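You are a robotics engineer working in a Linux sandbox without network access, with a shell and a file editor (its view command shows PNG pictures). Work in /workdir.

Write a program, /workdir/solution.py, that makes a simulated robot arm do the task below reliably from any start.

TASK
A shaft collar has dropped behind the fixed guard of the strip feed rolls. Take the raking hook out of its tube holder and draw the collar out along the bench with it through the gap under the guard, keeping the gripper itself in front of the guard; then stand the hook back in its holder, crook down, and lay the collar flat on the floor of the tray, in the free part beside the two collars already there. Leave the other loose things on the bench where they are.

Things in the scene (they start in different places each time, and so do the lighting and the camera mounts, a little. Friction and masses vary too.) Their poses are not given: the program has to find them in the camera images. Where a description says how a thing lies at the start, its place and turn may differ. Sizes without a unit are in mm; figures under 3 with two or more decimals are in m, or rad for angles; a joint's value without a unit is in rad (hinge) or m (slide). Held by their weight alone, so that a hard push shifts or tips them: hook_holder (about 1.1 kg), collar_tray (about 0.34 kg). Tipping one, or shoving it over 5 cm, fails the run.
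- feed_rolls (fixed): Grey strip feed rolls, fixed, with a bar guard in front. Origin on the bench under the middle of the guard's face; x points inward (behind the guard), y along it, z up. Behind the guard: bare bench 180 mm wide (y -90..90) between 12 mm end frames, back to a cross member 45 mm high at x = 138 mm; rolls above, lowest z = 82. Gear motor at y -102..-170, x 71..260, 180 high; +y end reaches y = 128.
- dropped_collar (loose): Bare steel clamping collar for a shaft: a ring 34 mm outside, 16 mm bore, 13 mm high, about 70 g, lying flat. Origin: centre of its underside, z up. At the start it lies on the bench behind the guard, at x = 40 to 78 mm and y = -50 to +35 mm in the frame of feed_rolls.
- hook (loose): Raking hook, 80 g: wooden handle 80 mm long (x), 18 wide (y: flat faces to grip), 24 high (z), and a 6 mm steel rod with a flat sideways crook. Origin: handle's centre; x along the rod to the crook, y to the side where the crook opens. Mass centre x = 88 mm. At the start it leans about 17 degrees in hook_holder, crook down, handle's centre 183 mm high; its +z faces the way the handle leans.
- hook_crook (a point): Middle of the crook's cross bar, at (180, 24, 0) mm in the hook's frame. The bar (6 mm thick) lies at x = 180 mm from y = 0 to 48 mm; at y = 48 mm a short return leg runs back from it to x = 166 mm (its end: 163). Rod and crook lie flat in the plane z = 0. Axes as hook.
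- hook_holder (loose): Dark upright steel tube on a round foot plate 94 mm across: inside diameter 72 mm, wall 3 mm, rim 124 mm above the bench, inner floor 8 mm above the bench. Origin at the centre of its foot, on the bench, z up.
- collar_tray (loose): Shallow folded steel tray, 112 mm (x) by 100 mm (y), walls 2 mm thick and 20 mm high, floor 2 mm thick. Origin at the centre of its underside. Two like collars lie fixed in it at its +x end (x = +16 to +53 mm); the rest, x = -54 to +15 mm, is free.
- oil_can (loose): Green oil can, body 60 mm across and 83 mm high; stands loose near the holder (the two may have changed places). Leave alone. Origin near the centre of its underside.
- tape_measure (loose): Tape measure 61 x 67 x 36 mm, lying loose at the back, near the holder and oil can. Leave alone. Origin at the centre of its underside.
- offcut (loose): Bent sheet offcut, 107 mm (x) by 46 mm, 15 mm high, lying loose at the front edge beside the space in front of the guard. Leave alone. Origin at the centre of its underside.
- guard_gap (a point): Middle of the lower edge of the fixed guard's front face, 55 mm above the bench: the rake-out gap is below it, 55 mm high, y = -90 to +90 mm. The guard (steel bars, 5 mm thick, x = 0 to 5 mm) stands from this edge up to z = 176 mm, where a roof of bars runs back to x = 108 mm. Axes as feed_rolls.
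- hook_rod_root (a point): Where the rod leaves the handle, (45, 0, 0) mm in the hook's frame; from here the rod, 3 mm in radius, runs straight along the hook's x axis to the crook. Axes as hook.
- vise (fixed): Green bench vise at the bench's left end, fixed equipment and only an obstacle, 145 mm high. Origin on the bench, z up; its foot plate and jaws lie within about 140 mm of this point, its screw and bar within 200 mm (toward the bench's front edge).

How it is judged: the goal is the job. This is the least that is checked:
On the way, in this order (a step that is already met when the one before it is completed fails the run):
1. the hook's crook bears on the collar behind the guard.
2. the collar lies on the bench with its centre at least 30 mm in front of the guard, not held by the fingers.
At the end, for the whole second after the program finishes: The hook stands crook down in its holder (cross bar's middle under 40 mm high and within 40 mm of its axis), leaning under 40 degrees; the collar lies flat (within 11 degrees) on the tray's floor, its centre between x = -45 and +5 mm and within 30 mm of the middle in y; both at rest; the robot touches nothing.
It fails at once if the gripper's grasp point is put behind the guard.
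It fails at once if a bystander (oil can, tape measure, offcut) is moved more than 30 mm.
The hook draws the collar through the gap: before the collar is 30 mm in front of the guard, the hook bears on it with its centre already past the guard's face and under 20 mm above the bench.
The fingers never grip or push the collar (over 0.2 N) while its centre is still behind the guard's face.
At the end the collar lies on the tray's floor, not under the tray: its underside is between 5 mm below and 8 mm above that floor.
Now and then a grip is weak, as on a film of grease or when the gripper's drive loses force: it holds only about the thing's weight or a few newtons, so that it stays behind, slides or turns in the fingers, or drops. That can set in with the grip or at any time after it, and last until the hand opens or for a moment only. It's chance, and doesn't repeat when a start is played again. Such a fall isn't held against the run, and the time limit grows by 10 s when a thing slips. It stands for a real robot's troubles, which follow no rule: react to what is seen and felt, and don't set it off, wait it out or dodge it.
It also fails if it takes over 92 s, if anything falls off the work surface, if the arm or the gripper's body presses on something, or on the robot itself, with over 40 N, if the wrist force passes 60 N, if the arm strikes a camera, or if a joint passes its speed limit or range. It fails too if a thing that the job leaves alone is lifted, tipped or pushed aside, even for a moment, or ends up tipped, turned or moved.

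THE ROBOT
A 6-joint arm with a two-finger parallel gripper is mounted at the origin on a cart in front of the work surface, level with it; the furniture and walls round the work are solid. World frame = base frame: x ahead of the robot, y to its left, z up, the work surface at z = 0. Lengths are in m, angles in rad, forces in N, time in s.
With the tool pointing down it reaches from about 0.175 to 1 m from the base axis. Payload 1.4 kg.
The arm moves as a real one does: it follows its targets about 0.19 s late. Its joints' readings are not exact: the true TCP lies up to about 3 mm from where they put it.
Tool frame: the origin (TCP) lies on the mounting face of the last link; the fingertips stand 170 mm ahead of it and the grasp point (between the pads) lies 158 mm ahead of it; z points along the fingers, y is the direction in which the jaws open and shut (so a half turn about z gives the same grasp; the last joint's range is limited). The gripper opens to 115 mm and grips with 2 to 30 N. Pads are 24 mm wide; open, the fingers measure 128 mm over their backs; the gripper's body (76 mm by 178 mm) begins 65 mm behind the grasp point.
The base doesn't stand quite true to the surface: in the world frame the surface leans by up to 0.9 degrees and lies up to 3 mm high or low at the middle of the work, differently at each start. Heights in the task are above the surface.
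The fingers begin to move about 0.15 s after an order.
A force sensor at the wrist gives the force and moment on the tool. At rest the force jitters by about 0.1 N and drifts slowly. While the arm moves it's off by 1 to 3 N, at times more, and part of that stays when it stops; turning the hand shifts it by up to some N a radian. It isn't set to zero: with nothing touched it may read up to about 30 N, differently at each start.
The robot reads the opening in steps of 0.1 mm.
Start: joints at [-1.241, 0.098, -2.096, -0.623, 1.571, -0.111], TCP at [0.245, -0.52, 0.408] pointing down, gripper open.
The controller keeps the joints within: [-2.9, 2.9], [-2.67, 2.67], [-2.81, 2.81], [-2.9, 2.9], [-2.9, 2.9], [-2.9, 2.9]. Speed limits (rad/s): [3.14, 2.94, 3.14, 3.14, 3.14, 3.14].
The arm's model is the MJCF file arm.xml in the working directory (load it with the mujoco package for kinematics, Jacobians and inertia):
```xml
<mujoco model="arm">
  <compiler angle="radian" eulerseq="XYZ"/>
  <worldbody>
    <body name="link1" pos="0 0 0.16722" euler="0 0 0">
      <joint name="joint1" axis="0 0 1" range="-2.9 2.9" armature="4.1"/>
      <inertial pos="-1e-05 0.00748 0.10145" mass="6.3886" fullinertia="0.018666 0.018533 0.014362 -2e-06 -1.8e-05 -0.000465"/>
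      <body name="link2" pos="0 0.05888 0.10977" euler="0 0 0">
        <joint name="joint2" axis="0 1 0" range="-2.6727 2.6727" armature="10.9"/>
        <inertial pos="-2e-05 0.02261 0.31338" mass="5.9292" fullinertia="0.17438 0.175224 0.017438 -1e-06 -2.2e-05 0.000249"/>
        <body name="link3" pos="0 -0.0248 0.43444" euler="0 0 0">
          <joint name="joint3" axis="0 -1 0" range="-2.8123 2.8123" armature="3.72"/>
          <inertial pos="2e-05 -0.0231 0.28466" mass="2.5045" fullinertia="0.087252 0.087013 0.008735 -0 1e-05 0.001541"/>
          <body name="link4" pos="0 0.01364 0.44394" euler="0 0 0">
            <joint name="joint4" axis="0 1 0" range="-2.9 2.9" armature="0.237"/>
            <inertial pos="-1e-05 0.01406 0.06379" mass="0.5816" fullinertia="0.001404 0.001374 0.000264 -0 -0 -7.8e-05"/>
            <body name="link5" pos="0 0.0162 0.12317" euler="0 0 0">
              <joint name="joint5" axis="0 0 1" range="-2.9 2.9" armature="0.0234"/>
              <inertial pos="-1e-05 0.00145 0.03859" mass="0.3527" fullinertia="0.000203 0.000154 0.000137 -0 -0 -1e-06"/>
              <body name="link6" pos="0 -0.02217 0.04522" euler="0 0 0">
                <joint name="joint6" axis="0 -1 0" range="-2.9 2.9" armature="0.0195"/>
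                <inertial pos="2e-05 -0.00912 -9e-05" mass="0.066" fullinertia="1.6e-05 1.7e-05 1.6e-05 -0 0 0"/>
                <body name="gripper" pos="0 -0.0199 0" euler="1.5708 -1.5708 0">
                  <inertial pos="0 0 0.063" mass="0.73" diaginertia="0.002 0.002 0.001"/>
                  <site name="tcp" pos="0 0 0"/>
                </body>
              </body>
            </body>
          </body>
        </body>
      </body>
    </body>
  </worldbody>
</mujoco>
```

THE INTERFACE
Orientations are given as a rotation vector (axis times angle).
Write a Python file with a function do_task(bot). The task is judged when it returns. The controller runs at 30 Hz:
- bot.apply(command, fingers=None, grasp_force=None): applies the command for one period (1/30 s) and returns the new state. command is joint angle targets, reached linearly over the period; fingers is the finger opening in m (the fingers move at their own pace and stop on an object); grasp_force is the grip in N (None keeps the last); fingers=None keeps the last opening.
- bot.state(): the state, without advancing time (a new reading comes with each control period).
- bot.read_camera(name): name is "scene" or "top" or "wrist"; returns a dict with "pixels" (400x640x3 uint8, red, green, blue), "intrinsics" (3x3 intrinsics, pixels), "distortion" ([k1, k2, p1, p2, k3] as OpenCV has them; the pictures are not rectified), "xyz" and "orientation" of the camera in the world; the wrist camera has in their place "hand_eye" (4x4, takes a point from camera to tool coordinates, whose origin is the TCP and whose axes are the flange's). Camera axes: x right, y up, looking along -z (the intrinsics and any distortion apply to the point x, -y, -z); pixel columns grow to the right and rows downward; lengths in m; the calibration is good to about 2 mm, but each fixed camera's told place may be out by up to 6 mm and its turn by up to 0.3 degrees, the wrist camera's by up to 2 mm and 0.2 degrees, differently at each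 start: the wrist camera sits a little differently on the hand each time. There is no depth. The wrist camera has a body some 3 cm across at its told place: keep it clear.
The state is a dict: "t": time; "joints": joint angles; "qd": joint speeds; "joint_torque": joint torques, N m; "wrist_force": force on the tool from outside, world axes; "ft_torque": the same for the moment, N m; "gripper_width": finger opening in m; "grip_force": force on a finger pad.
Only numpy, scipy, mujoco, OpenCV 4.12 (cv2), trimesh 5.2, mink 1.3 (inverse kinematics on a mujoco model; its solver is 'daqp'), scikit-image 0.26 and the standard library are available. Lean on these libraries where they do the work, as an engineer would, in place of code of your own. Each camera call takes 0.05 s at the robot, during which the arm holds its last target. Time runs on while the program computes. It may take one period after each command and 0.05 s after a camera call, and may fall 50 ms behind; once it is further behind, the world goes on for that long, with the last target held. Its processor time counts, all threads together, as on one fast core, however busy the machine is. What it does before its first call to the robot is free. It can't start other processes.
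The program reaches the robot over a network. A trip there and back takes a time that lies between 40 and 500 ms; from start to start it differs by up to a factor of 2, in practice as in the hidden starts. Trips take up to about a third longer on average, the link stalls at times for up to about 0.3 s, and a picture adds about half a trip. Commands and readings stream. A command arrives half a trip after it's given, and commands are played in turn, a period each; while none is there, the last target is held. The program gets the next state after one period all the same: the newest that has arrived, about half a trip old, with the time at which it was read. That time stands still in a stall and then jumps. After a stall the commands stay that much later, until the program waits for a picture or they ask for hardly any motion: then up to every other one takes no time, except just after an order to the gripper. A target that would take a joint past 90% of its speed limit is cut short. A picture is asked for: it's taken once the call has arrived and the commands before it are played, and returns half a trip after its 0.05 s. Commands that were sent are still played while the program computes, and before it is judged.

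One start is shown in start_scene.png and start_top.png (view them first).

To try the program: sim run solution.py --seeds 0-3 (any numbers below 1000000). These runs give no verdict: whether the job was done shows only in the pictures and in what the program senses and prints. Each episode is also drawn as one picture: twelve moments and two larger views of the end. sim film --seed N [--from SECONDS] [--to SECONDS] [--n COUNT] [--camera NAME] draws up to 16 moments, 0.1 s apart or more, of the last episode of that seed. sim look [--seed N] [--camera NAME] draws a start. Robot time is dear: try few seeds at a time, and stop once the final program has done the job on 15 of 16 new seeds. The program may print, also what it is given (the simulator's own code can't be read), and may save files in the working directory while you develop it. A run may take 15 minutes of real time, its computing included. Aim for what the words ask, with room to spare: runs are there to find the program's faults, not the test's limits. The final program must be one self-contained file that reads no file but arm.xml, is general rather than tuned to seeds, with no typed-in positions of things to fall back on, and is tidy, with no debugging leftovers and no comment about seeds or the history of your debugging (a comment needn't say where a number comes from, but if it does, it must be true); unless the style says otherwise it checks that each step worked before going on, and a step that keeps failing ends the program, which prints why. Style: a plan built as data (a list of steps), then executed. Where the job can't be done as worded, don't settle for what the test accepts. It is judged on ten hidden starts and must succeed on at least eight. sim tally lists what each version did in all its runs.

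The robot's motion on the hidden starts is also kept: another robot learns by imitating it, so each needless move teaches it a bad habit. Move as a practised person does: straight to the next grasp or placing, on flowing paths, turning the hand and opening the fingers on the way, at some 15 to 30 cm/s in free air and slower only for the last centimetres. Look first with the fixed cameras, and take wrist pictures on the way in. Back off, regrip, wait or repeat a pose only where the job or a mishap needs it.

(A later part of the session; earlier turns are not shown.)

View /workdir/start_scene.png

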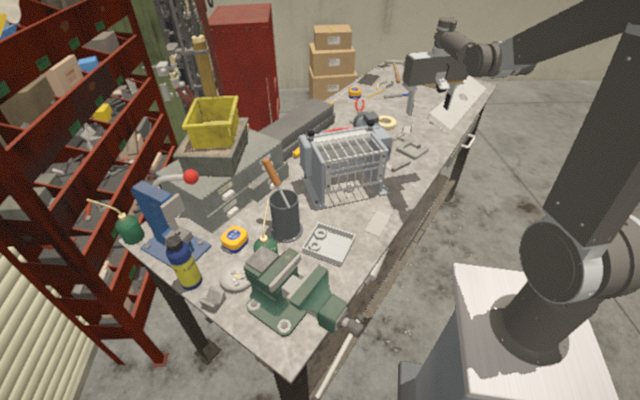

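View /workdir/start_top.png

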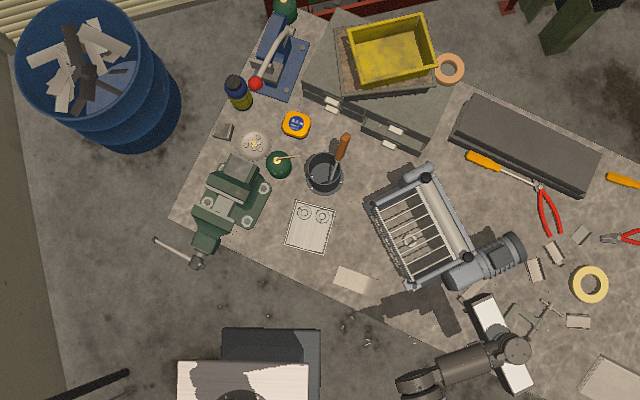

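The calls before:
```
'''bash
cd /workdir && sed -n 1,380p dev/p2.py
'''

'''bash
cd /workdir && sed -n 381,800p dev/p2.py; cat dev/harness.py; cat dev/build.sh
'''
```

```text


# ---------------------------------------------------------------- clearance (sizes in mm)

def lattice(*spans, step=12):
    """Points that fill a box given as (low, high) along each axis."""
    ticks = [np.linspace(low, high, int(np.ceil((high - low) / step)) + 1) for low, high in spans]
    return np.stack(np.meshgrid(*ticks), -1).reshape(-1, 3) * MM


def rings(*levels):
    return np.vstack([circle(r, z, 20)[:, :3] for r, z in levels])


SOLIDS = {
    "rolls": np.vstack([lattice((0, 0), (-96, 96), (55, 176), step=20),
                        lattice((0, 150), (-102, 102), (176, 176), step=20),
                        lattice((0, 160), (110, 110), (20, 176), step=25),
                        lattice((0, 0), (-102, -102), (0, 176), step=20),
                        lattice((-18, 10), (92, 120), (10, 10)), lattice((-18, 10), (-120, -92), (10, 10)),
                        lattice((71, 260), (-170, -102), (180, 180), step=30),
                        lattice((129, 129), (-96, 96), (200, 200), step=24)]),
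    "holder": rings((47, 8), (39, 40), (39, 65), (39, 85), (39, 105), (39, 124)),
    "tray": np.vstack([rectangle(55, 49, 20, 14)[:, :3], rectangle(55, 49, 8, 14)[:, :3],
                       lattice((16, 46), (-42, 42), (14, 14), step=8)]),
    "offcut": lattice((-69, 69), (-23, 23), (12, 12), step=9),  # its bent end may be on either side
    "can": np.vstack([rings((30, 20), (30, 50), (28, 75), (10, 95)), line((0, 0, 110), (66, 0, 180), 10)[:, :3]]),
}
STANDING_HANDLE = lattice((-40, 56), (-9, 9), (-12, 12), step=20)


def hand_boxes(opening):
    """The hand as boxes (centre, half size) in its own frame; the bulky parts are padded."""
    half = opening / 2 / MM
    fingers = [((-6, s * (half + 4), 0), (18, 4, 12)) for s in (1, -1)]
    roots = [((-45, s * (half + 10), 0), (21, 10, 14)) for s in (1, -1)]
    bulk = [((-112, 0, 0), (53, 95, 44)), ((-138, 20, 67), (23, 23, 23)), ((-195, 0, 0), (45, 45, 45))]
    return np.array(fingers + roots + bulk) * MM


def boxes_round(points, half_size):
    return np.array([(p, np.full(3, half_size)) for p in points])


def clearance(boxes, poses, points):
    """The least distance from boxes carried at each pose to the obstacle points; negative inside."""
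    poses = np.atleast_2d(poses)
    local = (axes(poses).transpose(0, 2, 1) @ (points.T - poses[:, :3, None])).astype(np.float32)
    return np.min([(np.abs(local - centre[:, None]) - half[:, None]).max(1).min(1)
                   for centre, half in boxes.astype(np.float32)], 0)


# ---------------------------------------------------------------- the arm

PERIOD = 1 / 30
FAST, NEAR, CREEP = 0.28, 0.09, 0.025  # m/s
TURN_RATE, JOINT_SPEED = 1.8, 2.0  # rad/s
BUMP_FORCE = 20.0
TOOL_IN_HAND = np.array([[0, 0, 1, -0.158], [0, -1, 0, 0], [1, 0, 0, 0], [0, 0, 0, 1.0]])


def tool_at(hand):
    place = np.eye(4)
    place[:3, :3], place[:3, 3] = axes(hand), hand[:3]
    return place @ TOOL_IN_HAND


def within_wrist_turn(hand):
    """The same pose with its heading counted within half a turn of the arm's direction."""
    arm = bearing(tool_at(hand)[:3, 3]) - 4 * DEG
    return pose(hand[:3], arm + wrap(hand[3] - arm), *hand[4:])


class Arm:
    """Smooth straight-line motion of the hand, watched for bumps and for a lost grip."""

    def __init__(self, bot):
        self.bot = bot
        model = mujoco.MjModel.from_xml_path("arm.xml")
        self.solver, self.measured = mink.Configuration(model), mink.Configuration(model)
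        self.task, self.limits = mink.FrameTask("tcp", "site", 1.0, 0.3), [mink.ConfigurationLimit(model)]
        self.state = bot.state()
        self.joints = np.array(self.state["joints"])
        self.target = self.hand()
        self.opening = self.state["gripper_width"]
        self.orders = {}
        self.held_width = None
        self.wrenches = deque(maxlen=10)

    def hand(self):
        """The hand's pose by the joint readings."""
        self.measured.update(self.state["joints"])
        place = self.measured.get_transform_frame_to_world("tcp", "site").as_matrix() @ np.linalg.inv(TOOL_IN_HAND)
        return pose_of(place[:3, 3], place[:3, :3])

    def solve(self, hand, seed, rounds):
        self.solver.update(seed)
        self.task.set_target(mink.SE3.from_matrix(tool_at(hand)))
        for _ in range(rounds):
            self.solver.integrate_inplace(
                mink.solve_ik(self.solver, [self.task], 1.0, "daqp", 1e-5, limits=self.limits), 1.0)
        return self.solver.q

    def reaches(self, *hands):
        """Whether the poses leave room to the joints' limits, the bench and the arm's own base."""
        for hand in hands:
            arm = bearing(hand)
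            joints = self.solve(hand, [arm, 0.3, -2.1, -0.9, 1.57, np.clip(arm - hand[3], -2.8, 2.8)], 8)
            wrist = self.solver.get_transform_frame_to_world("link4", "body").translation()
            if (np.linalg.norm(self.task.compute_error(self.solver)) > 2 * MM or wrist[2] < 55 * MM
                    or np.hypot(*wrist[:2]) < 0.165 or np.any(np.abs(joints) > [2.8, 2.6, 2.73, 2.8, 2.8, 2.86])):
                return False
        return True

    def felt(self):
        """The change of force and moment over the last third of a second, in the hand's axes."""
        return self.wrenches[-1] - self.wrenches[0]

    def set_fingers(self, opening, force=None):
        """Order the fingers with the next command."""
        self.orders = {"fingers": opening, "grasp_force": force}
        if opening > 0:
            self.opening, self.held_width = opening, None

    def tick(self):
        self.state = self.bot.apply(self.joints, **self.orders)
        self.orders = {}
        self.wrenches.append(np.array([self.state["wrist_force"], self.state["ft_torque"]]) @ axes(self.hand()))
        if self.held_width and self.state["gripper_width"] < 0.7 * self.held_width:
            self.held_width = None
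            raise Mishap("it slipped out of the fingers")

    def trajectory(self, legs):
        """Rows of hand pose and joint angles, one per period, through the legs with rounded corners."""
        corners = np.array([self.target] + [hand for hand, _ in legs])
        steps = np.diff(corners, axis=0)
        times = np.cumsum(np.r_[0, np.maximum(np.linalg.norm(steps[:, :3], axis=1) / [speed for _, speed in legs],
                                              np.linalg.norm(steps[:, 3:], axis=1) / TURN_RATE) + 1e-6])
        clock = np.linspace(0, times[-1], int(times[-1] / (2 * PERIOD)) + 2)
        rows, joints = [], self.joints
        for hand in make_interp_spline(times, corners, k=1)(clock):
            joints = self.solve(hand, joints, 2)
            rows.append(np.r_[hand, joints])
        turning = np.abs(np.diff(rows, axis=0))[:, 6:].max(1) / JOINT_SPEED
        times = np.cumsum(np.r_[0, np.maximum(np.diff(clock), turning)])
        clock = np.clip(np.arange(-5, times[-1] / PERIOD + 7) * PERIOD, 0, times[-1])
        window = np.hanning(15)
        return convolve1d(make_interp_spline(times, rows, k=1)(clock), window / window.sum(), axis=0, mode="nearest")

    def play(self, row):
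        self.target, self.joints = row[:6], row[6:]
        self.tick()

    def move(self, *legs, until=None):
        """Go through (pose, speed) legs. Stops early once `until` holds for what is felt; backs off from a bump."""
        rows = self.trajectory(legs)
        self.wrenches.clear()
        for index, row in enumerate(rows):
            self.play(row)
            if until and until(self.felt()):
                return True
            if np.linalg.norm(self.felt()[0]) > BUMP_FORCE and index > 12:
                for earlier in rows[max(index - 20, 0):index][::-1]:
                    self.play(earlier)
                raise Mishap("the hand bumped into something")
        return False

    def settle(self):
        """Let the arm catch up with its target."""
        for _ in range(25):
            self.tick()
            if np.abs(self.state["qd"]).max() < 0.03 and np.abs(self.state["joints"] - self.joints).max() < 0.01:
                return

    def look(self):
        self.settle()
        shot = self.bot.read_camera("wrist")
        self.state = self.bot.state()
        hand, half = self.hand(), self.state["gripper_width"] / 2 / MM
        view = View(shot, tool_at(hand))
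        if not self.held_width:
            for side in (1, -1):
                finger = np.vstack([lattice((x, x), (half - 1, half + back), (-13, 13), step=50)
                                    for x, back in ((14, 8), (-60, 22))])
                view.ignore(to_world(hand, finger * [1, side, 1]))
        return view

    def grip(self, force, widths, what):
        self.set_fingers(0.0, force)
        readings = []
        while len(readings) < 60 and (len(readings) < 8 or np.ptp(readings[-3:]) > 0.3 * MM
                                      or readings[-1] > self.opening - 3 * MM):
            self.tick()
            readings.append(self.state["gripper_width"])
        if not widths[0] < readings[-1] < widths[1]:
            self.release(self.opening)
            raise Mishap(f"the fingers closed to {readings[-1] / MM:.0f} mm, not on the {what}")
        self.opening, self.held_width = readings[-1], min(readings[-1], widths[0] + 3 * MM)

    def release(self, opening):
        self.set_fingers(opening)
        for _ in range(30):
            self.tick()
            if self.state["gripper_width"] > opening - 8 * MM:
                return


# ---------------------------------------------------------------- the job

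HOOK_ANGLE = 42 * DEG  # between the fingers and the rod: keeps the hand off the bench and the crook in view
HOOK_OPENING, HOOK_FORCE = 50 * MM, 28.0
COLLAR_OPENING, COLLAR_FORCE = 54 * MM, 12.0
STANDOFF = 65 * MM  # the hand takes its last look this far before a grip
SEAT = 20 * MM  # from the cross bar's axis to the centre of a collar that bears on it


def collar_grasp(collar, heading, pitch):
    """Hand pose with the pads about a collar and the fingertips 3.5 mm above what it lies on."""
    height = 12 * MM * (np.sin(pitch) + abs(np.cos(pitch))) + 3.5 * MM
    return pose(collar + height * UP - 10 * MM * np.cos(pitch) * along(heading), heading, pitch)


def raised(hand, height):
    return hand + pose(height * UP)


class Job:
    """What is known about the bench, and the steps that change it."""

    def __init__(self, bot):
        self.bot, self.arm = bot, Arm(bot)
        self.parked = self.arm.target
        self.things, self.green, self.top_error = {}, None, np.zeros(3)
        self.hook = None  # as last seen, while it is not in the hand
        self.in_hand = None  # the hook in the hand's frame
        self.collar = self.lost_at = None
        self.grip_sound = self.hook_let_go = self.hook_home = False
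        self.collar_seen = self.collar_out = self.collar_home = False
        self.attempt = 0  # earlier failures of the step under way

    @property
    def holding(self):
        return self.arm.held_width is not None

    # ------------------------------------------------------------ finding room

    def obstacles(self, without=()):
        points = [to_world(place, SOLIDS[name]) for name, place in self.things.items() if name not in without]
        if self.hook and self.hook.standing and "hook" not in without:
            points.append(to_world(self.hook.pose, STANDING_HANDLE))
        return np.vstack(points + [self.green])

    def carried_boxes(self):
        boxes = hand_boxes(self.arm.opening)
        if self.holding and self.in_hand:
            bar_end = crook(self.in_hand.side) * [1, 2, 1]
            rod = np.vstack([lattice((40, 180), (0, 0), (0, 0), step=20), crook(self.in_hand.side), bar_end])
            return np.vstack([boxes, boxes_round(to_world(self.in_hand.pose, rod), 8 * MM)])
        return boxes

    def travel(self, goal, first=()):
        """Go to the goal after the first legs: straight if that is clear, else over the lowest arch that is."""
        start = first[-1][0] if first else self.arm.target
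        boxes, points = self.carried_boxes(), self.obstacles()
        wanted = min(20 * MM, clearance(boxes, [start, goal], points).min() - 3 * MM)
        options = [[]]
        for rise, lead in product(np.arange(1, 8) * 35 * MM, (0.25, 0.0)):
            vias = [start + share * (goal - start) for share in (lead, 1 - lead)]
            options.append([raised(via, max((start[2] + goal[2]) / 2 + rise - via[2], 0)) for via in vias])
        roomiest = (None, -np.inf)
        for vias in options:
            corners = [start, *vias, goal]
            samples = np.vstack([np.linspace(a, b, 6 if vias else 14)[1:] for a, b in zip(corners, corners[1:])])
            roomiest = best([roomiest, (vias, clearance(boxes, samples, points).min())])
            if roomiest[1] >= wanted:
                break
        self.arm.move(*first, *[(hand, FAST) for hand in [*roomiest[0], goal]])

    def choose(self, options, merits, poses_of, what):
        """The option of most merit whose poses the arm can reach."""
        for index in np.argsort(-np.array(merits))[:70]:
            if self.arm.reaches(*poses_of(options[index])):
                return options[index]
        raise Mishap(f"the arm cannot reach a pose to {what}")

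    def top_view(self):
        view = View(self.bot.read_camera("top"))
        view.eye = view.eye - self.top_error
        return view

    def look_from_above(self):
        """After a slip: open the hand, rise and look down. Returns the wrist's view and the top camera's."""
        here = self.arm.target
        above = pose((*here[:2], max(here[2] + 50 * MM, 0.27 if self.in_hand else 0.15)), here[3], max(here[4], 80 * DEG))
        self.arm.set_fingers(0.08)
        self.travel(self.parked if self.attempt else above, [(raised(here, 40 * MM), 2 * NEAR)])
        return [self.arm.look(), self.top_view()]

    # ------------------------------------------------------------ looking round

    def survey(self):
        """Find everything with the fixed cameras."""
        top, scene = (View(self.bot.read_camera(name)) for name in ("top", "scene"))
        rolls, holder = find_rolls(top), find_holder(top)
        tray = find_tray(top, rolls)
        self.hook = require(find_standing_hook(top, holder, [-1]), 0.15, "hook")
        self.green = green_things(top, scene, tray)
        found = {"rolls": rolls, "holder": holder, "tray": tray,
                 "offcut": find_offcut(top, rolls, tray), "can": find_spout(top, holder)}
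        self.things = {name: place for name, place in found.items() if place is not None}

    def look_behind_guard(self):
        """On the way to the hook, look down through the guard's roof. The hand passes in front of the guard."""
        rough = self.things["rolls"]
        lookout = pose(to_world(rough, (-25 * MM, (45 - 13 * self.attempt) * MM, 0.27)), rough[3] + 40 * DEG, 76 * DEG)
        corner = pose(to_world(rough, (-25 * MM, -110 * MM, 0.265)), *(self.arm.target + lookout)[3:] / 2)
        self.arm.move(*([] if self.attempt else [(corner, FAST)]), (lookout, FAST))
        view = self.arm.look()
        rolls = require(fit(ROLLS, [view], rough, (16, 16, 10, 2.5), draws=800), 0.15, "guard")
        middle = pose(to_world(rolls, (59 * MM, -7 * MM, 0)))
        self.collar = require(fit(COLLAR, [view], middle, (55, 55), draws=1500), 0.25, "collar")
        self.top_error = rough[:3] - rolls[:3]
        self.things = {name: place - pose(self.top_error) for name, place in self.things.items()} | {"rolls": rolls}
        self.green = self.green - self.top_error
        self.hook = self.hook._replace(pose=self.hook.pose - pose(self.top_error))
        self.collar_seen = True

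    # ------------------------------------------------------------ the hook

    def locate_hook(self, views):
        self.hook = None
        found = best(find_standing_hook(view, self.things["holder"], (1, -1)) for view in views)
        if found[1] < 0.35:
            found = best([found] + [find_lying_hook(view, self.things["rolls"]) for view in views])
        self.hook = require(found, 0.28, "hook")
        self.hook_home = self.hook.standing

    def find_hook(self):
        views = self.look_from_above()
        self.locate_hook(views)
        self.in_hand = None

    def hook_grasp(self):
        """Hand pose on the handle: square to it, or as little twisted as the last joint's range allows."""
        hook = self.hook
        angles = [HOOK_ANGLE] if hook.standing else np.array([48, 54, 60, 70]) * DEG
        centre = to_world(hook.pose, (-3 * MM, 0, 0))
        if not hook.standing:
            centre[2] = max(centre[2], self.things["rolls"][2] + 21 * MM)
        options, merits = [], []
        for angle, twist in product(angles, np.arange(-20, 21, 2.5) * DEG):
            options.append(within_wrist_turn(pose_of(centre, axes(hook.pose) @ axes(pose((0, 0, 0), 0, angle, twist)))))
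            merits.append(-abs(twist) - 0.3 * angle - 0.02 * abs(options[-1][3] - self.things["rolls"][3]))
        room = clearance(hand_boxes(HOOK_OPENING), options, self.obstacles(without=["hook"]))
        return self.choose(options, merits + 20 * np.minimum(room, 5 * MM),
                           lambda hand: (hand, backed(hand, STANDOFF)), "grip the hook")

    def take_hook(self):
        arm, hook = self.arm, self.hook
        arm.set_fingers(HOOK_OPENING)
        self.travel(backed(self.hook_grasp(), STANDOFF))
        view = arm.look()
        self.hook = None
        if hook.standing:
            holder = require(fit(HOLDER, [view], self.things["holder"], (10, 10)), 0.06, "holder")
            self.things["holder"] = holder
            found = fit(STANDING_HOOK, [view], hook.pose, (12, 12, 7, 20, 7, 7), 4.0, 900, in_tube(holder, hook.side))
        else:
            fits = {side: fit(LYING_HOOK[side], [view], hook.pose, (14, 14, 8, 5, 5, 15), 4.0, 1500) for side in (1, -1)}
            hook = hook._replace(side=max(fits, key=lambda side: fits[side][1]))
            found = fits[hook.side]
        self.hook = hook = hook._replace(pose=require(found, 0.25, "hook's handle"))
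        hand = self.hook_grasp()
        self.travel_in(hand)
        self.hook, self.hook_home = None, False
        arm.grip(HOOK_FORCE, (15 * MM, 27 * MM), "handle")
        seat = pose_of(to_local(hand, hook.pose[:3]), axes(hand).T @ axes(hook.pose))
        self.in_hand, self.grip_sound = hook._replace(pose=seat), True

    def travel_in(self, hand):
```

```text
        """Close in on a grip along the fingers."""
        line_up = [(backed(hand, STANDOFF), FAST)] if abs(hand[3] - self.arm.target[3]) > 30 * DEG else []
        self.arm.move(*line_up, (backed(hand, 22 * MM), 2 * NEAR), (hand, 0.07))

    def held_hook(self, hand):
        return compose(hand, self.in_hand.pose)

    def hand_for_crook(self, point, heading, pitch):
        """The hand's pose that puts the held crook level, its middle at a point, the rod at a heading and pitch."""
        turn = axes(pose(point, heading, pitch)) @ axes(self.in_hand.pose).T
        hand = pose_of(point - turn @ to_world(self.in_hand.pose, crook(self.in_hand.side)), turn)
        hand[3] = heading + wrap(hand[3] - heading)
        return hand

    def freeing_legs(self):
        """Legs that take the held hook out of its tube, out from under the guard, or up off the bench."""
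        here, rolls, floor = self.arm.target, self.things["rolls"], self.things["holder"][:3]
        hook = self.held_hook(here)
        tip, heading = to_world(hook, crook(self.in_hand.side)), here[3] + wrap(hook[3] - here[3])
        depth, aside, height = to_local(rolls, tip)
        if np.linalg.norm((tip - floor)[:2]) < 45 * MM and height < RIM_HEIGHT:
            turn = np.sign(rolls[3] - heading) * DEG
            return [(self.hand_for_crook(floor + 10 * MM * along(heading) + 45 * MM * UP, heading + 4 * turn, 74 * DEG), NEAR),
                    (self.hand_for_crook(floor + 160 * MM * UP, heading + 15 * turn, 74 * DEG), 0.2)]
        if depth > -15 * MM and abs(aside) < 100 * MM and height < 55 * MM:
            lifted = self.hand_for_crook(tip + (26 * MM - height) * UP, heading, 7 * DEG)
            return [(lifted, NEAR), (lifted - pose((depth + 35 * MM) * along(heading)), 0.15)]
        return [(raised(here, 40 * MM - height), 2 * NEAR)] if height < 25 * MM else []

    def check_hook_in_hand(self, view, models, first_look=False):
        """Measure how the hook sits in the fingers, and whether that is still a grip to rake with."""
        view = view.relative_to(self.arm.hand())

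        def refit(seat, side, spread):
            same = np.zeros(6)
            change, quality = fit(models[side], [view.relative_to(seat)], same, spread, 4.0, 1500,
                                  near(same, np.array(spread) / 2))
            return Hook(compose(seat, change), side, False), quality

        seat, side, _ = self.in_hand
        found = refit(seat, side, (9, 6, 9, 3, 8, 30) if first_look else (5, 3, 5, 2, 5, 10))
        if found[1] < 0.36:
            turned = [pose((0, 0, 0), 0, angle * DEG) for angle in range(-70, 31, 10)]
            rough = fit(models[side], [view], turned, (35, 2, 25, 0, 6), 6.0, 5000)[0]
            found = best([found] + [refit(rough, side, (10, 6, 10, 3, 6, 30)) for side in (1, -1)])
        self.in_hand, seat = found[0], found[0].pose
        slide = to_local(seat, np.zeros(3))[0]
        self.grip_sound = found[1] > 0.2 and 30 * DEG < -seat[4] < 64 * DEG and abs(slide) < 22 * MM

    def stroke_poses(self, heading, outlet):
        """Hand poses of the stroke: at the gap, above the spot behind the collar, down there, bearing, drawn out."""
        rolls, side = self.things["rolls"], self.in_hand.side
        depth, aside, _ = to_local(rolls, self.collar[:3])
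        beyond = np.clip(126 * MM - depth, 24 * MM, 38 * MM)  # short of the cross member
        rod = aside - 26 * MM * side  # inside, the rod is turned only so far that it clears the end frames
        limits = np.arctan((rod + np.array([-74, 74]) * MM) / max(depth + 20 * MM, 10 * MM))
        inner = rolls[3] + np.clip(heading - rolls[3], *np.clip(limits, -20 * DEG, 20 * DEG))
        behind = self.collar[:3] + beyond * along(inner) - 2 * MM * side * along(inner + 90 * DEG)
        gap = behind - max(depth + beyond + 25 * MM, 30 * MM) * along(rolls[3])
        return [self.hand_for_crook(point + height * MM * UP, turn, pitch * DEG) for point, height, turn, pitch in (
            (gap, 27, heading, 16), (behind, 24, inner, 6), (behind, 3, inner, 12),
            (self.collar[:3] + SEAT * along(inner), 3, inner, 14), (outlet + SEAT * along(heading), 3, heading, 24))]

    def plan_stroke(self):
        """The heading and the outlet spot that leave most room for raking and, later, for picking."""
        rolls, points, loose = self.things["rolls"], self.obstacles(), self.obstacles(without=["rolls"])
        outlets, merits = [], []
        for x, y in product((-70, -85), range(-20, 51, 10)):
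            outlets.append(to_world(rolls, (x * MM, y * MM, 0)))
            track = np.linspace(pose(self.collar[:3], rolls[3]), pose(outlets[-1], rolls[3]), 5)[2:]
            room = min(clearance(boxes_round([5 * MM * UP], 27 * MM), track, loose).min(),
                       clearance(hand_boxes(COLLAR_OPENING), collar_grasp(outlets[-1], rolls[3], 78 * DEG), points)[0])
            merits.append(min(room, 18 * MM) - 0.03 * np.linalg.norm(outlets[-1] - self.collar[:3]))
        strokes, rooms = [], []
        for index, turn in product(np.argsort(merits)[-4:], np.arange(-35, 21, 5) * DEG):
            strokes.append((rolls[3] + turn, outlets[index]))
            room = clearance(hand_boxes(self.arm.opening), self.stroke_poses(*strokes[-1]), points).min()
            rooms.append(merits[index] + min(room, 15 * MM) - 0.005 * abs(turn))
        return self.choose(strokes, rooms, lambda stroke: self.stroke_poses(*stroke), "rake")

    def rake(self):
        arm = self.arm
        heading, outlet = self.plan_stroke()
        gap = to_world(self.held_hook(self.stroke_poses(heading, outlet)[0]), crook(self.in_hand.side))
        ready = self.hand_for_crook(gap - 30 * MM * along(heading) + 85 * MM * UP, heading, 30 * DEG)
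        self.travel(ready, self.freeing_legs())
        view = arm.look()
        self.check_hook_in_hand(view, HELD_HOOK, first_look=True)
        if not self.grip_sound:
            raise Mishap("the hook has shifted in the fingers")
        if self.attempt:
            self.locate_collar_by_guard([view, self.top_view()])
            if self.collar_out:
                return
        heading, outlet = self.plan_stroke()
        ahead = along(heading)
        gap, above, down, bearing_on, out = self.stroke_poses(heading, outlet)
        arm.move((gap + pose(12 * MM * UP - 15 * MM * ahead), FAST), (gap, 0.18), (above, 0.18), (raised(down, 11 * MM), 0.04))
        touched = arm.move((raised(down, -8 * MM), CREEP), until=lambda felt: felt[1, 1] < -0.13)
        level = np.clip(arm.hand()[2] - down[2] - 1 * MM, -8 * MM, 4 * MM) if touched else -5 * MM
        out = raised(out, level)
        arm.move((raised(down, level), NEAR), (raised(bearing_on, level), 0.06), (out, 0.12),
                 (out + pose(7 * MM * ahead + 7 * MM * UP), 0.04), (out + pose(8 * MM * ahead + 50 * MM * UP), 0.2))
        view = arm.look()
        self.check_hook_in_hand(view, HELD_HOOK)
        collar, quality = fit(COLLAR, [view], pose(outlet), (17, 17))
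        if quality > 0.3:
            self.collar, self.collar_out = collar, True
        else:
            self.locate_collar_by_guard([view, self.top_view()])
        if not self.collar_out:
            raise Mishap("the collar did not come out with the hook")

    def locate_collar_by_guard(self, views):
        rolls = self.things["rolls"]
        spots = [pose(at) for at in to_world(rolls, lattice((-90, 100), (-55, 55), (0, 0), step=38))]
        found = best(fit(COLLAR, [view], spots, (22, 22), 2.0, 6000, off_the_others(self.things["tray"]))
                     for view in views)
        self.collar = require(found, 0.25, "collar")
        self.collar_out = to_local(rolls, self.collar[:3])[0] < -50 * MM

    def stow_poses(self, heading, pitch):
        """Hand poses with the crook over the holder, in its mouth, and just above its floor."""
        floor = self.things["holder"][:3]
        aslant = 50 * MM * np.cos(pitch) * along(heading)
        return [self.hand_for_crook(point, heading, pitch) for point in (
            floor + 165 * MM * UP, floor + 95 * MM * UP, floor + aslant + 14 * MM * UP)]

    def stow_pitch(self):
        """The rod's pitch for the holder; a hook that hangs steeper in a weak grip is left so."""
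        return np.clip(self.held_hook(self.arm.hand())[4], 75 * DEG, 90 * DEG)

    def stow_hook(self):
        arm, holder = self.arm, self.things["holder"]
        if not self.grip_sound:  # let it hang free, to see where it settles
            legs = self.freeing_legs()
            here = legs[-1][0] if legs else arm.target
            arm.move(*legs, (pose((*here[:2], max(here[2], 0.26)), here[3], 90 * DEG), 0.2))
            self.check_hook_in_hand(arm.look(), HELD_HOOK)
        points, pitch = self.obstacles(without=["holder"]), self.stow_pitch()
        handle = boxes_round(lattice((-30, 50), (0, 0), (0, 0), step=20) - crook(self.in_hand.side), 12 * MM)
        headings, merits = bearing(holder) + np.r_[-160:-39:10, 40:161:10] * DEG, []
        for heading in headings:
            leaning = pose(holder[:3] + 20 * MM * along(heading) + 11 * MM * UP, heading, 63 * DEG)
            room = min(clearance(handle, leaning, points)[0],
                       clearance(self.carried_boxes(), self.stow_poses(heading, pitch), points).min())
            merits.append(min(room, 25 * MM) - 0.004 * abs(heading - arm.target[3]))
        heading = self.choose(headings, merits, lambda h: self.stow_poses(h, pitch), "stand the hook in its holder")
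        self.travel(self.stow_poses(heading, pitch)[0], self.freeing_legs())
        view = arm.look()
        self.check_hook_in_hand(view, HOOK_OVER_HOLDER)
        seen, quality = fit(HOLDER, [view], holder, (10, 10))
        if quality > 0.06:
            self.things["holder"] = seen
        over, mouth, down = self.stow_poses(heading, self.stow_pitch())
        arm.move((raised(over, -15 * MM), NEAR), (mouth, 0.15), (raised(down, 20 * MM), 0.15), (down, 0.05))
        arm.release(HOOK_OPENING)
        self.hook = Hook(self.held_hook(down), self.in_hand.side, True)
        self.hook_let_go = True

    def leave_hook(self):
        """Draw back from the holder toward the next grip, and see that the hook stands."""
        self.hook_let_go, withdraw = False, [(backed(self.arm.target, STANDOFF), 0.2)]
        if self.collar_out:
            self.arm.set_fingers(COLLAR_OPENING)
            self.travel(backed(self.collar_pick_pose(), STANDOFF), withdraw)
            self.locate_hook([self.top_view()])
        else:
            self.arm.move(*withdraw)
            self.locate_hook([self.arm.look()])
        self.in_hand = None
        if not self.hook_home:
            raise Mishap("the hook does not stand in its holder")

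    # ------------------------------------------------------------ the collar

    def collar_pick_pose(self):
        facing = self.things["rolls"][3]
        options = np.array([within_wrist_turn(collar_grasp(self.collar[:3], facing + turn * DEG, pitch * DEG))
                            for turn, pitch in product(range(-180, 180, 15), (90, 78))])
        room = clearance(hand_boxes(COLLAR_OPENING), options, self.obstacles())
        merits = np.minimum(room, 15 * MM) - 0.002 * np.abs(options[:, 3] - facing)
        return self.choose(options, merits, lambda hand: (hand, backed(hand, STANDOFF)), "grip the collar")

    def locate_collar(self, views, around, reach):
        """Find the loose collar near a point, and note whether it is home."""
        tray, self.collar = self.things["tray"], None
        near_tray = np.linalg.norm((around - tray)[:2]) < 90 * MM
        level = (tray if near_tray else self.things["rolls"])[2]
        self.collar = find_collar_near(views, tray, pose((*around[:2], level)), reach)
        x, y, _ = to_local(tray, self.collar[:3])
        self.collar_home = -41 * MM < x < 2 * MM and abs(y) < 27 * MM

    def find_collar(self):
        lost_at = self.lost_at = self.lost_at if self.attempt else self.arm.hand()
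        self.locate_collar(self.look_from_above(), lost_at, 150 if self.attempt else 80)

    def pick_collar(self):
        arm, hand = self.arm, self.collar_pick_pose()
        arm.set_fingers(COLLAR_OPENING)
        if np.abs(backed(hand, STANDOFF) - arm.target).max() > 2 * MM:
            self.travel(backed(hand, STANDOFF))
        self.locate_collar([arm.look()], self.collar, 16)
        collar, self.collar = self.collar, None
        self.travel_in(collar_grasp(collar[:3], *hand[3:5]))
        arm.grip(COLLAR_FORCE, (30 * MM, 38 * MM), "collar")

    def collar_place_pose(self):
        tray, here = self.things["tray"], self.arm.target
        options = np.array([
            within_wrist_turn(collar_grasp(to_world(tray, (-20 * MM, y * MM, 2 * MM)), tray[3] + turn * DEG, here[4]))
            for y, turn in product((0, -10, 10), range(-180, 180, 15))])
        room = clearance(hand_boxes(COLLAR_OPENING - 8 * MM), options, self.obstacles())
        off_middle = np.abs(to_local(tray, options[:, :3])[:, 1])
        merits = np.minimum(room, 12 * MM) - 0.002 * np.abs(options[:, 3] - here[3]) - 0.1 * off_middle
        return self.choose(options, merits, lambda hand: (hand, backed(hand, STANDOFF)), "lay the collar down")

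    def place_collar(self):
        arm, expected, hand = self.arm, self.things["tray"], self.collar_place_pose()
        self.travel(raised(hand, 40 * MM), [(raised(arm.target, 35 * MM), 0.15)])
        tray = self.things["tray"] = require(fit(TRAY, [arm.look()], expected, (12, 12, 5, 3)), 0.15, "tray")
        hand = hand + pose(tray[:3] - expected[:3])
        arm.move((raised(hand, 10 * MM), NEAR), (raised(hand, -1 * MM), CREEP), until=lambda felt: felt[0, 0] < -6)
        arm.release(COLLAR_OPENING - 8 * MM)
        arm.move((backed(hand, 20 * MM), NEAR), (backed(hand, STANDOFF), FAST))
        self.locate_collar([arm.look()], hand, 14)
        if not self.collar_home:
            raise Mishap("the collar does not lie in the free part of the tray")


# ---------------------------------------------------------------- the plan
# The first step that is due is carried out, so after a mishap the work resumes where it has to.

Step = namedtuple("Step", "name action due")
PLAN = [
    Step("survey the bench", Job.survey, lambda job: not job.things),
    Step("look behind the guard", Job.look_behind_guard, lambda job: not job.collar_seen),
    Step("find the hook again", Job.find_hook, lambda job: not job.holding and job.hook is None),
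    Step("take the hook", Job.take_hook,
         lambda job: not job.holding and not job.hook_let_go and not (job.collar_out and job.hook_home)),
    Step("rake the collar out", Job.rake, lambda job: job.holding and job.grip_sound and not job.collar_out),
    Step("stand the hook in its holder", Job.stow_hook, lambda job: job.holding and not job.hook_home),
    Step("leave the hook standing", Job.leave_hook, lambda job: job.hook_let_go),
    Step("find the collar again", Job.find_collar, lambda job: not job.holding and job.collar is None),
    Step("pick up the collar", Job.pick_collar, lambda job: not job.holding and not job.collar_home),
    Step("lay the collar in the tray", Job.place_collar, lambda job: not job.collar_home),
]
ATTEMPTS = 4


def do_task(bot):
    job, failures = Job(bot), Counter()
    while step := next((step for step in PLAN if step.due(job)), None):
        print(f"{job.arm.state['t']:5.1f} s  {step.name}")
        job.attempt = failures[step.name]
        try:
            step.action(job)
        except Mishap as mishap:
            failures[step.name] += 1
            print(f"         failed: {mishap}")
            if failures[step.name] == ATTEMPTS:
                print(f"Giving up: '{step.name}' failed {ATTEMPTS} times, last because {mishap}.")
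                return
    print(f"{job.arm.state['t']:5.1f} s  done")


# ---- development harness (not part of the solution)
import pickle as _pk, time as _time, os as _os, traceback as _tb
np.set_printoptions(precision=4, suppress=True, linewidth=170)
_REC = dict(shots=[], fits=[], log=[], world=[])
_J = []; _init = Job.__init__
def _ji(s, bot): _J.append(s); _init(s, bot)
Job.__init__ = _ji
_fit, _do = fit, do_task
_names = {id(v): k for k, v in list(globals().items()) if isinstance(v, list)} | {id(v): '%s[%d]' % (n, k) for n in ('HELD_HOOK', 'LYING_HOOK', 'HOOK_OVER_HOLDER') for k, v in globals()[n].items()}
def fit(model, views, *a, **k):
    t = _time.process_time(); r = _fit(model, views, *a, **k)
    if VERBOSE and len(_REC['shots']) > 2: print('      fit %-14s' % _names[id(model)], np.round(r[0] * [1e3, 1e3, 1e3, 57.3, 57.3, 57.3], 1), '%.2f %.0fms' % (r[1], 1e3 * (_time.process_time() - t)))
    _REC['fits'].append((_names[id(model)], [(next(i for i, s in enumerate(_REC['shots']) if s[0] is v.shot), v.eye, v.turn) for v in views], r))
    return r
class _Bot:
    def __init__(s, bot): s.bot = bot; s.weak = False; s.force = 20; s.done = set(); s.t = 0; s.t0 = None; s.n = 0
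    def state(s): return s.bot.state()
    def read_camera(s, n):
        d = s.bot.read_camera(n); _REC['shots'].append((d, s.bot.state())); return d
    def apply(s, q, fingers=None, grasp_force=None):
        if grasp_force is not None: s.force = grasp_force
        if fingers == 0: s.n += 1; s.t0 = s.t
        elif fingers is not None:
            s.t0 = None
            if s.weak: s.weak = False; grasp_force = s.force
        if s.inject and s.t0 is not None and s.n == s.inject[0]:
            if s.t - s.t0 > s.inject[1] and 'on' not in s.done:
                s.done.add('on'); s.weak = True; grasp_force = 2; print('   INJECT', s.inject, s.t)
                if len(s.inject) > 3:
                    if s.inject[3] < 1: fingers = s.inject[3]
                    else: grasp_force = s.inject[3]
            elif s.weak and s.t - s.t0 > s.inject[1] + s.inject[2]: s.weak = False; grasp_force = s.force; fingers = 0
        st = s.bot.apply(q, fingers=fingers, grasp_force=grasp_force); s.t = st['t']; _REC['log'].append((np.array(q), st)); J = _J[0]; _REC['world'].append((J.things.copy(), J.in_hand if J.holding else None, J.hook)); _REC['green'] = J.green; return st
_choose, _chk, _mv = Job.choose, Job.check_hook_in_hand, Arm.move
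def choose(s, options, merits, poses_of, what):
    r = _choose(s, options, merits, poses_of, what); P = poses_of(r)
    pts = s.obstacles(without=['hook', 'holder'] if 'holder' in what else ['hook'])
    if VERBOSE: print('      choose', what, np.round(P[0] / UNITS), 'room', np.round(clearance(hand_boxes(.02 if s.in_hand else .05), P, pts) * 1e3), np.round(to_local(s.things['rolls'], r[1]) * 1e3) if what == 'rake' else '')
    return r
def chk(s, *a, **k):
    _chk(s, *a, **k); print('      in hand', np.round(s.in_hand.pose / UNITS, 1), 'w %.1f' % (s.arm.state['gripper_width'] * 1e3), s.grip_sound)
def mv(s, *legs, until=None):
    r = _mv(s, *legs, until=until)
    if until: print('      touch', r, 'dz to end %.1f' % ((s.hand()[2] - legs[-1][0][2]) * 1e3))
    return r
_lc = Job.locate_collar
def lc(s, *a):
    _lc(s, *a); print('      collar in tray frame', np.round(to_local(s.things['tray'], s.collar[:3]) * 1e3, 1))
Job.locate_collar = lc
Job.choose, Job.check_hook_in_hand, Arm.move = choose, chk, mv
def do_task(bot):
    b = _Bot(bot); b.inject = None
    _rc = bot.read_camera
    class _P:
        apply, state = bot.apply, bot.state
        @staticmethod
        def read_camera(n):
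            d = _rc(n)
            if n == 'top' and 'id' not in _REC:
                _REC['id'] = '%d_%d' % (d['xyz'][0] * 1e4, -d['xyz'][1] * 1e4); print('ID', _REC['id'])
                b.inject = INJECT.get(_REC['id'], INJECT.get('*'))
            return d
    b.bot = _P
    try: _do(b)
    except Exception: print(_tb.format_exc())
    _REC['end'] = len(_REC['log'])
    try:
        J = _J[0]; J.arm.held_width = None; J.travel(J.parked, [(raised(J.arm.target, .08), FAST)]); J.arm.settle(); _REC['after'] = bot.read_camera('top')
    except Exception: print(_tb.format_exc())
    _pk.dump(_REC, open('data/run_%s.pkl' % _REC['id'], 'wb'))
VERBOSE = True
INJECT = {}
cd /workdir; cat dev/p1.py dev/p2.py > solution.py; cat solution.py dev/harness.py > trial.py; echo "$1" >> trial.py
python -c "import trial" || exit 1
```

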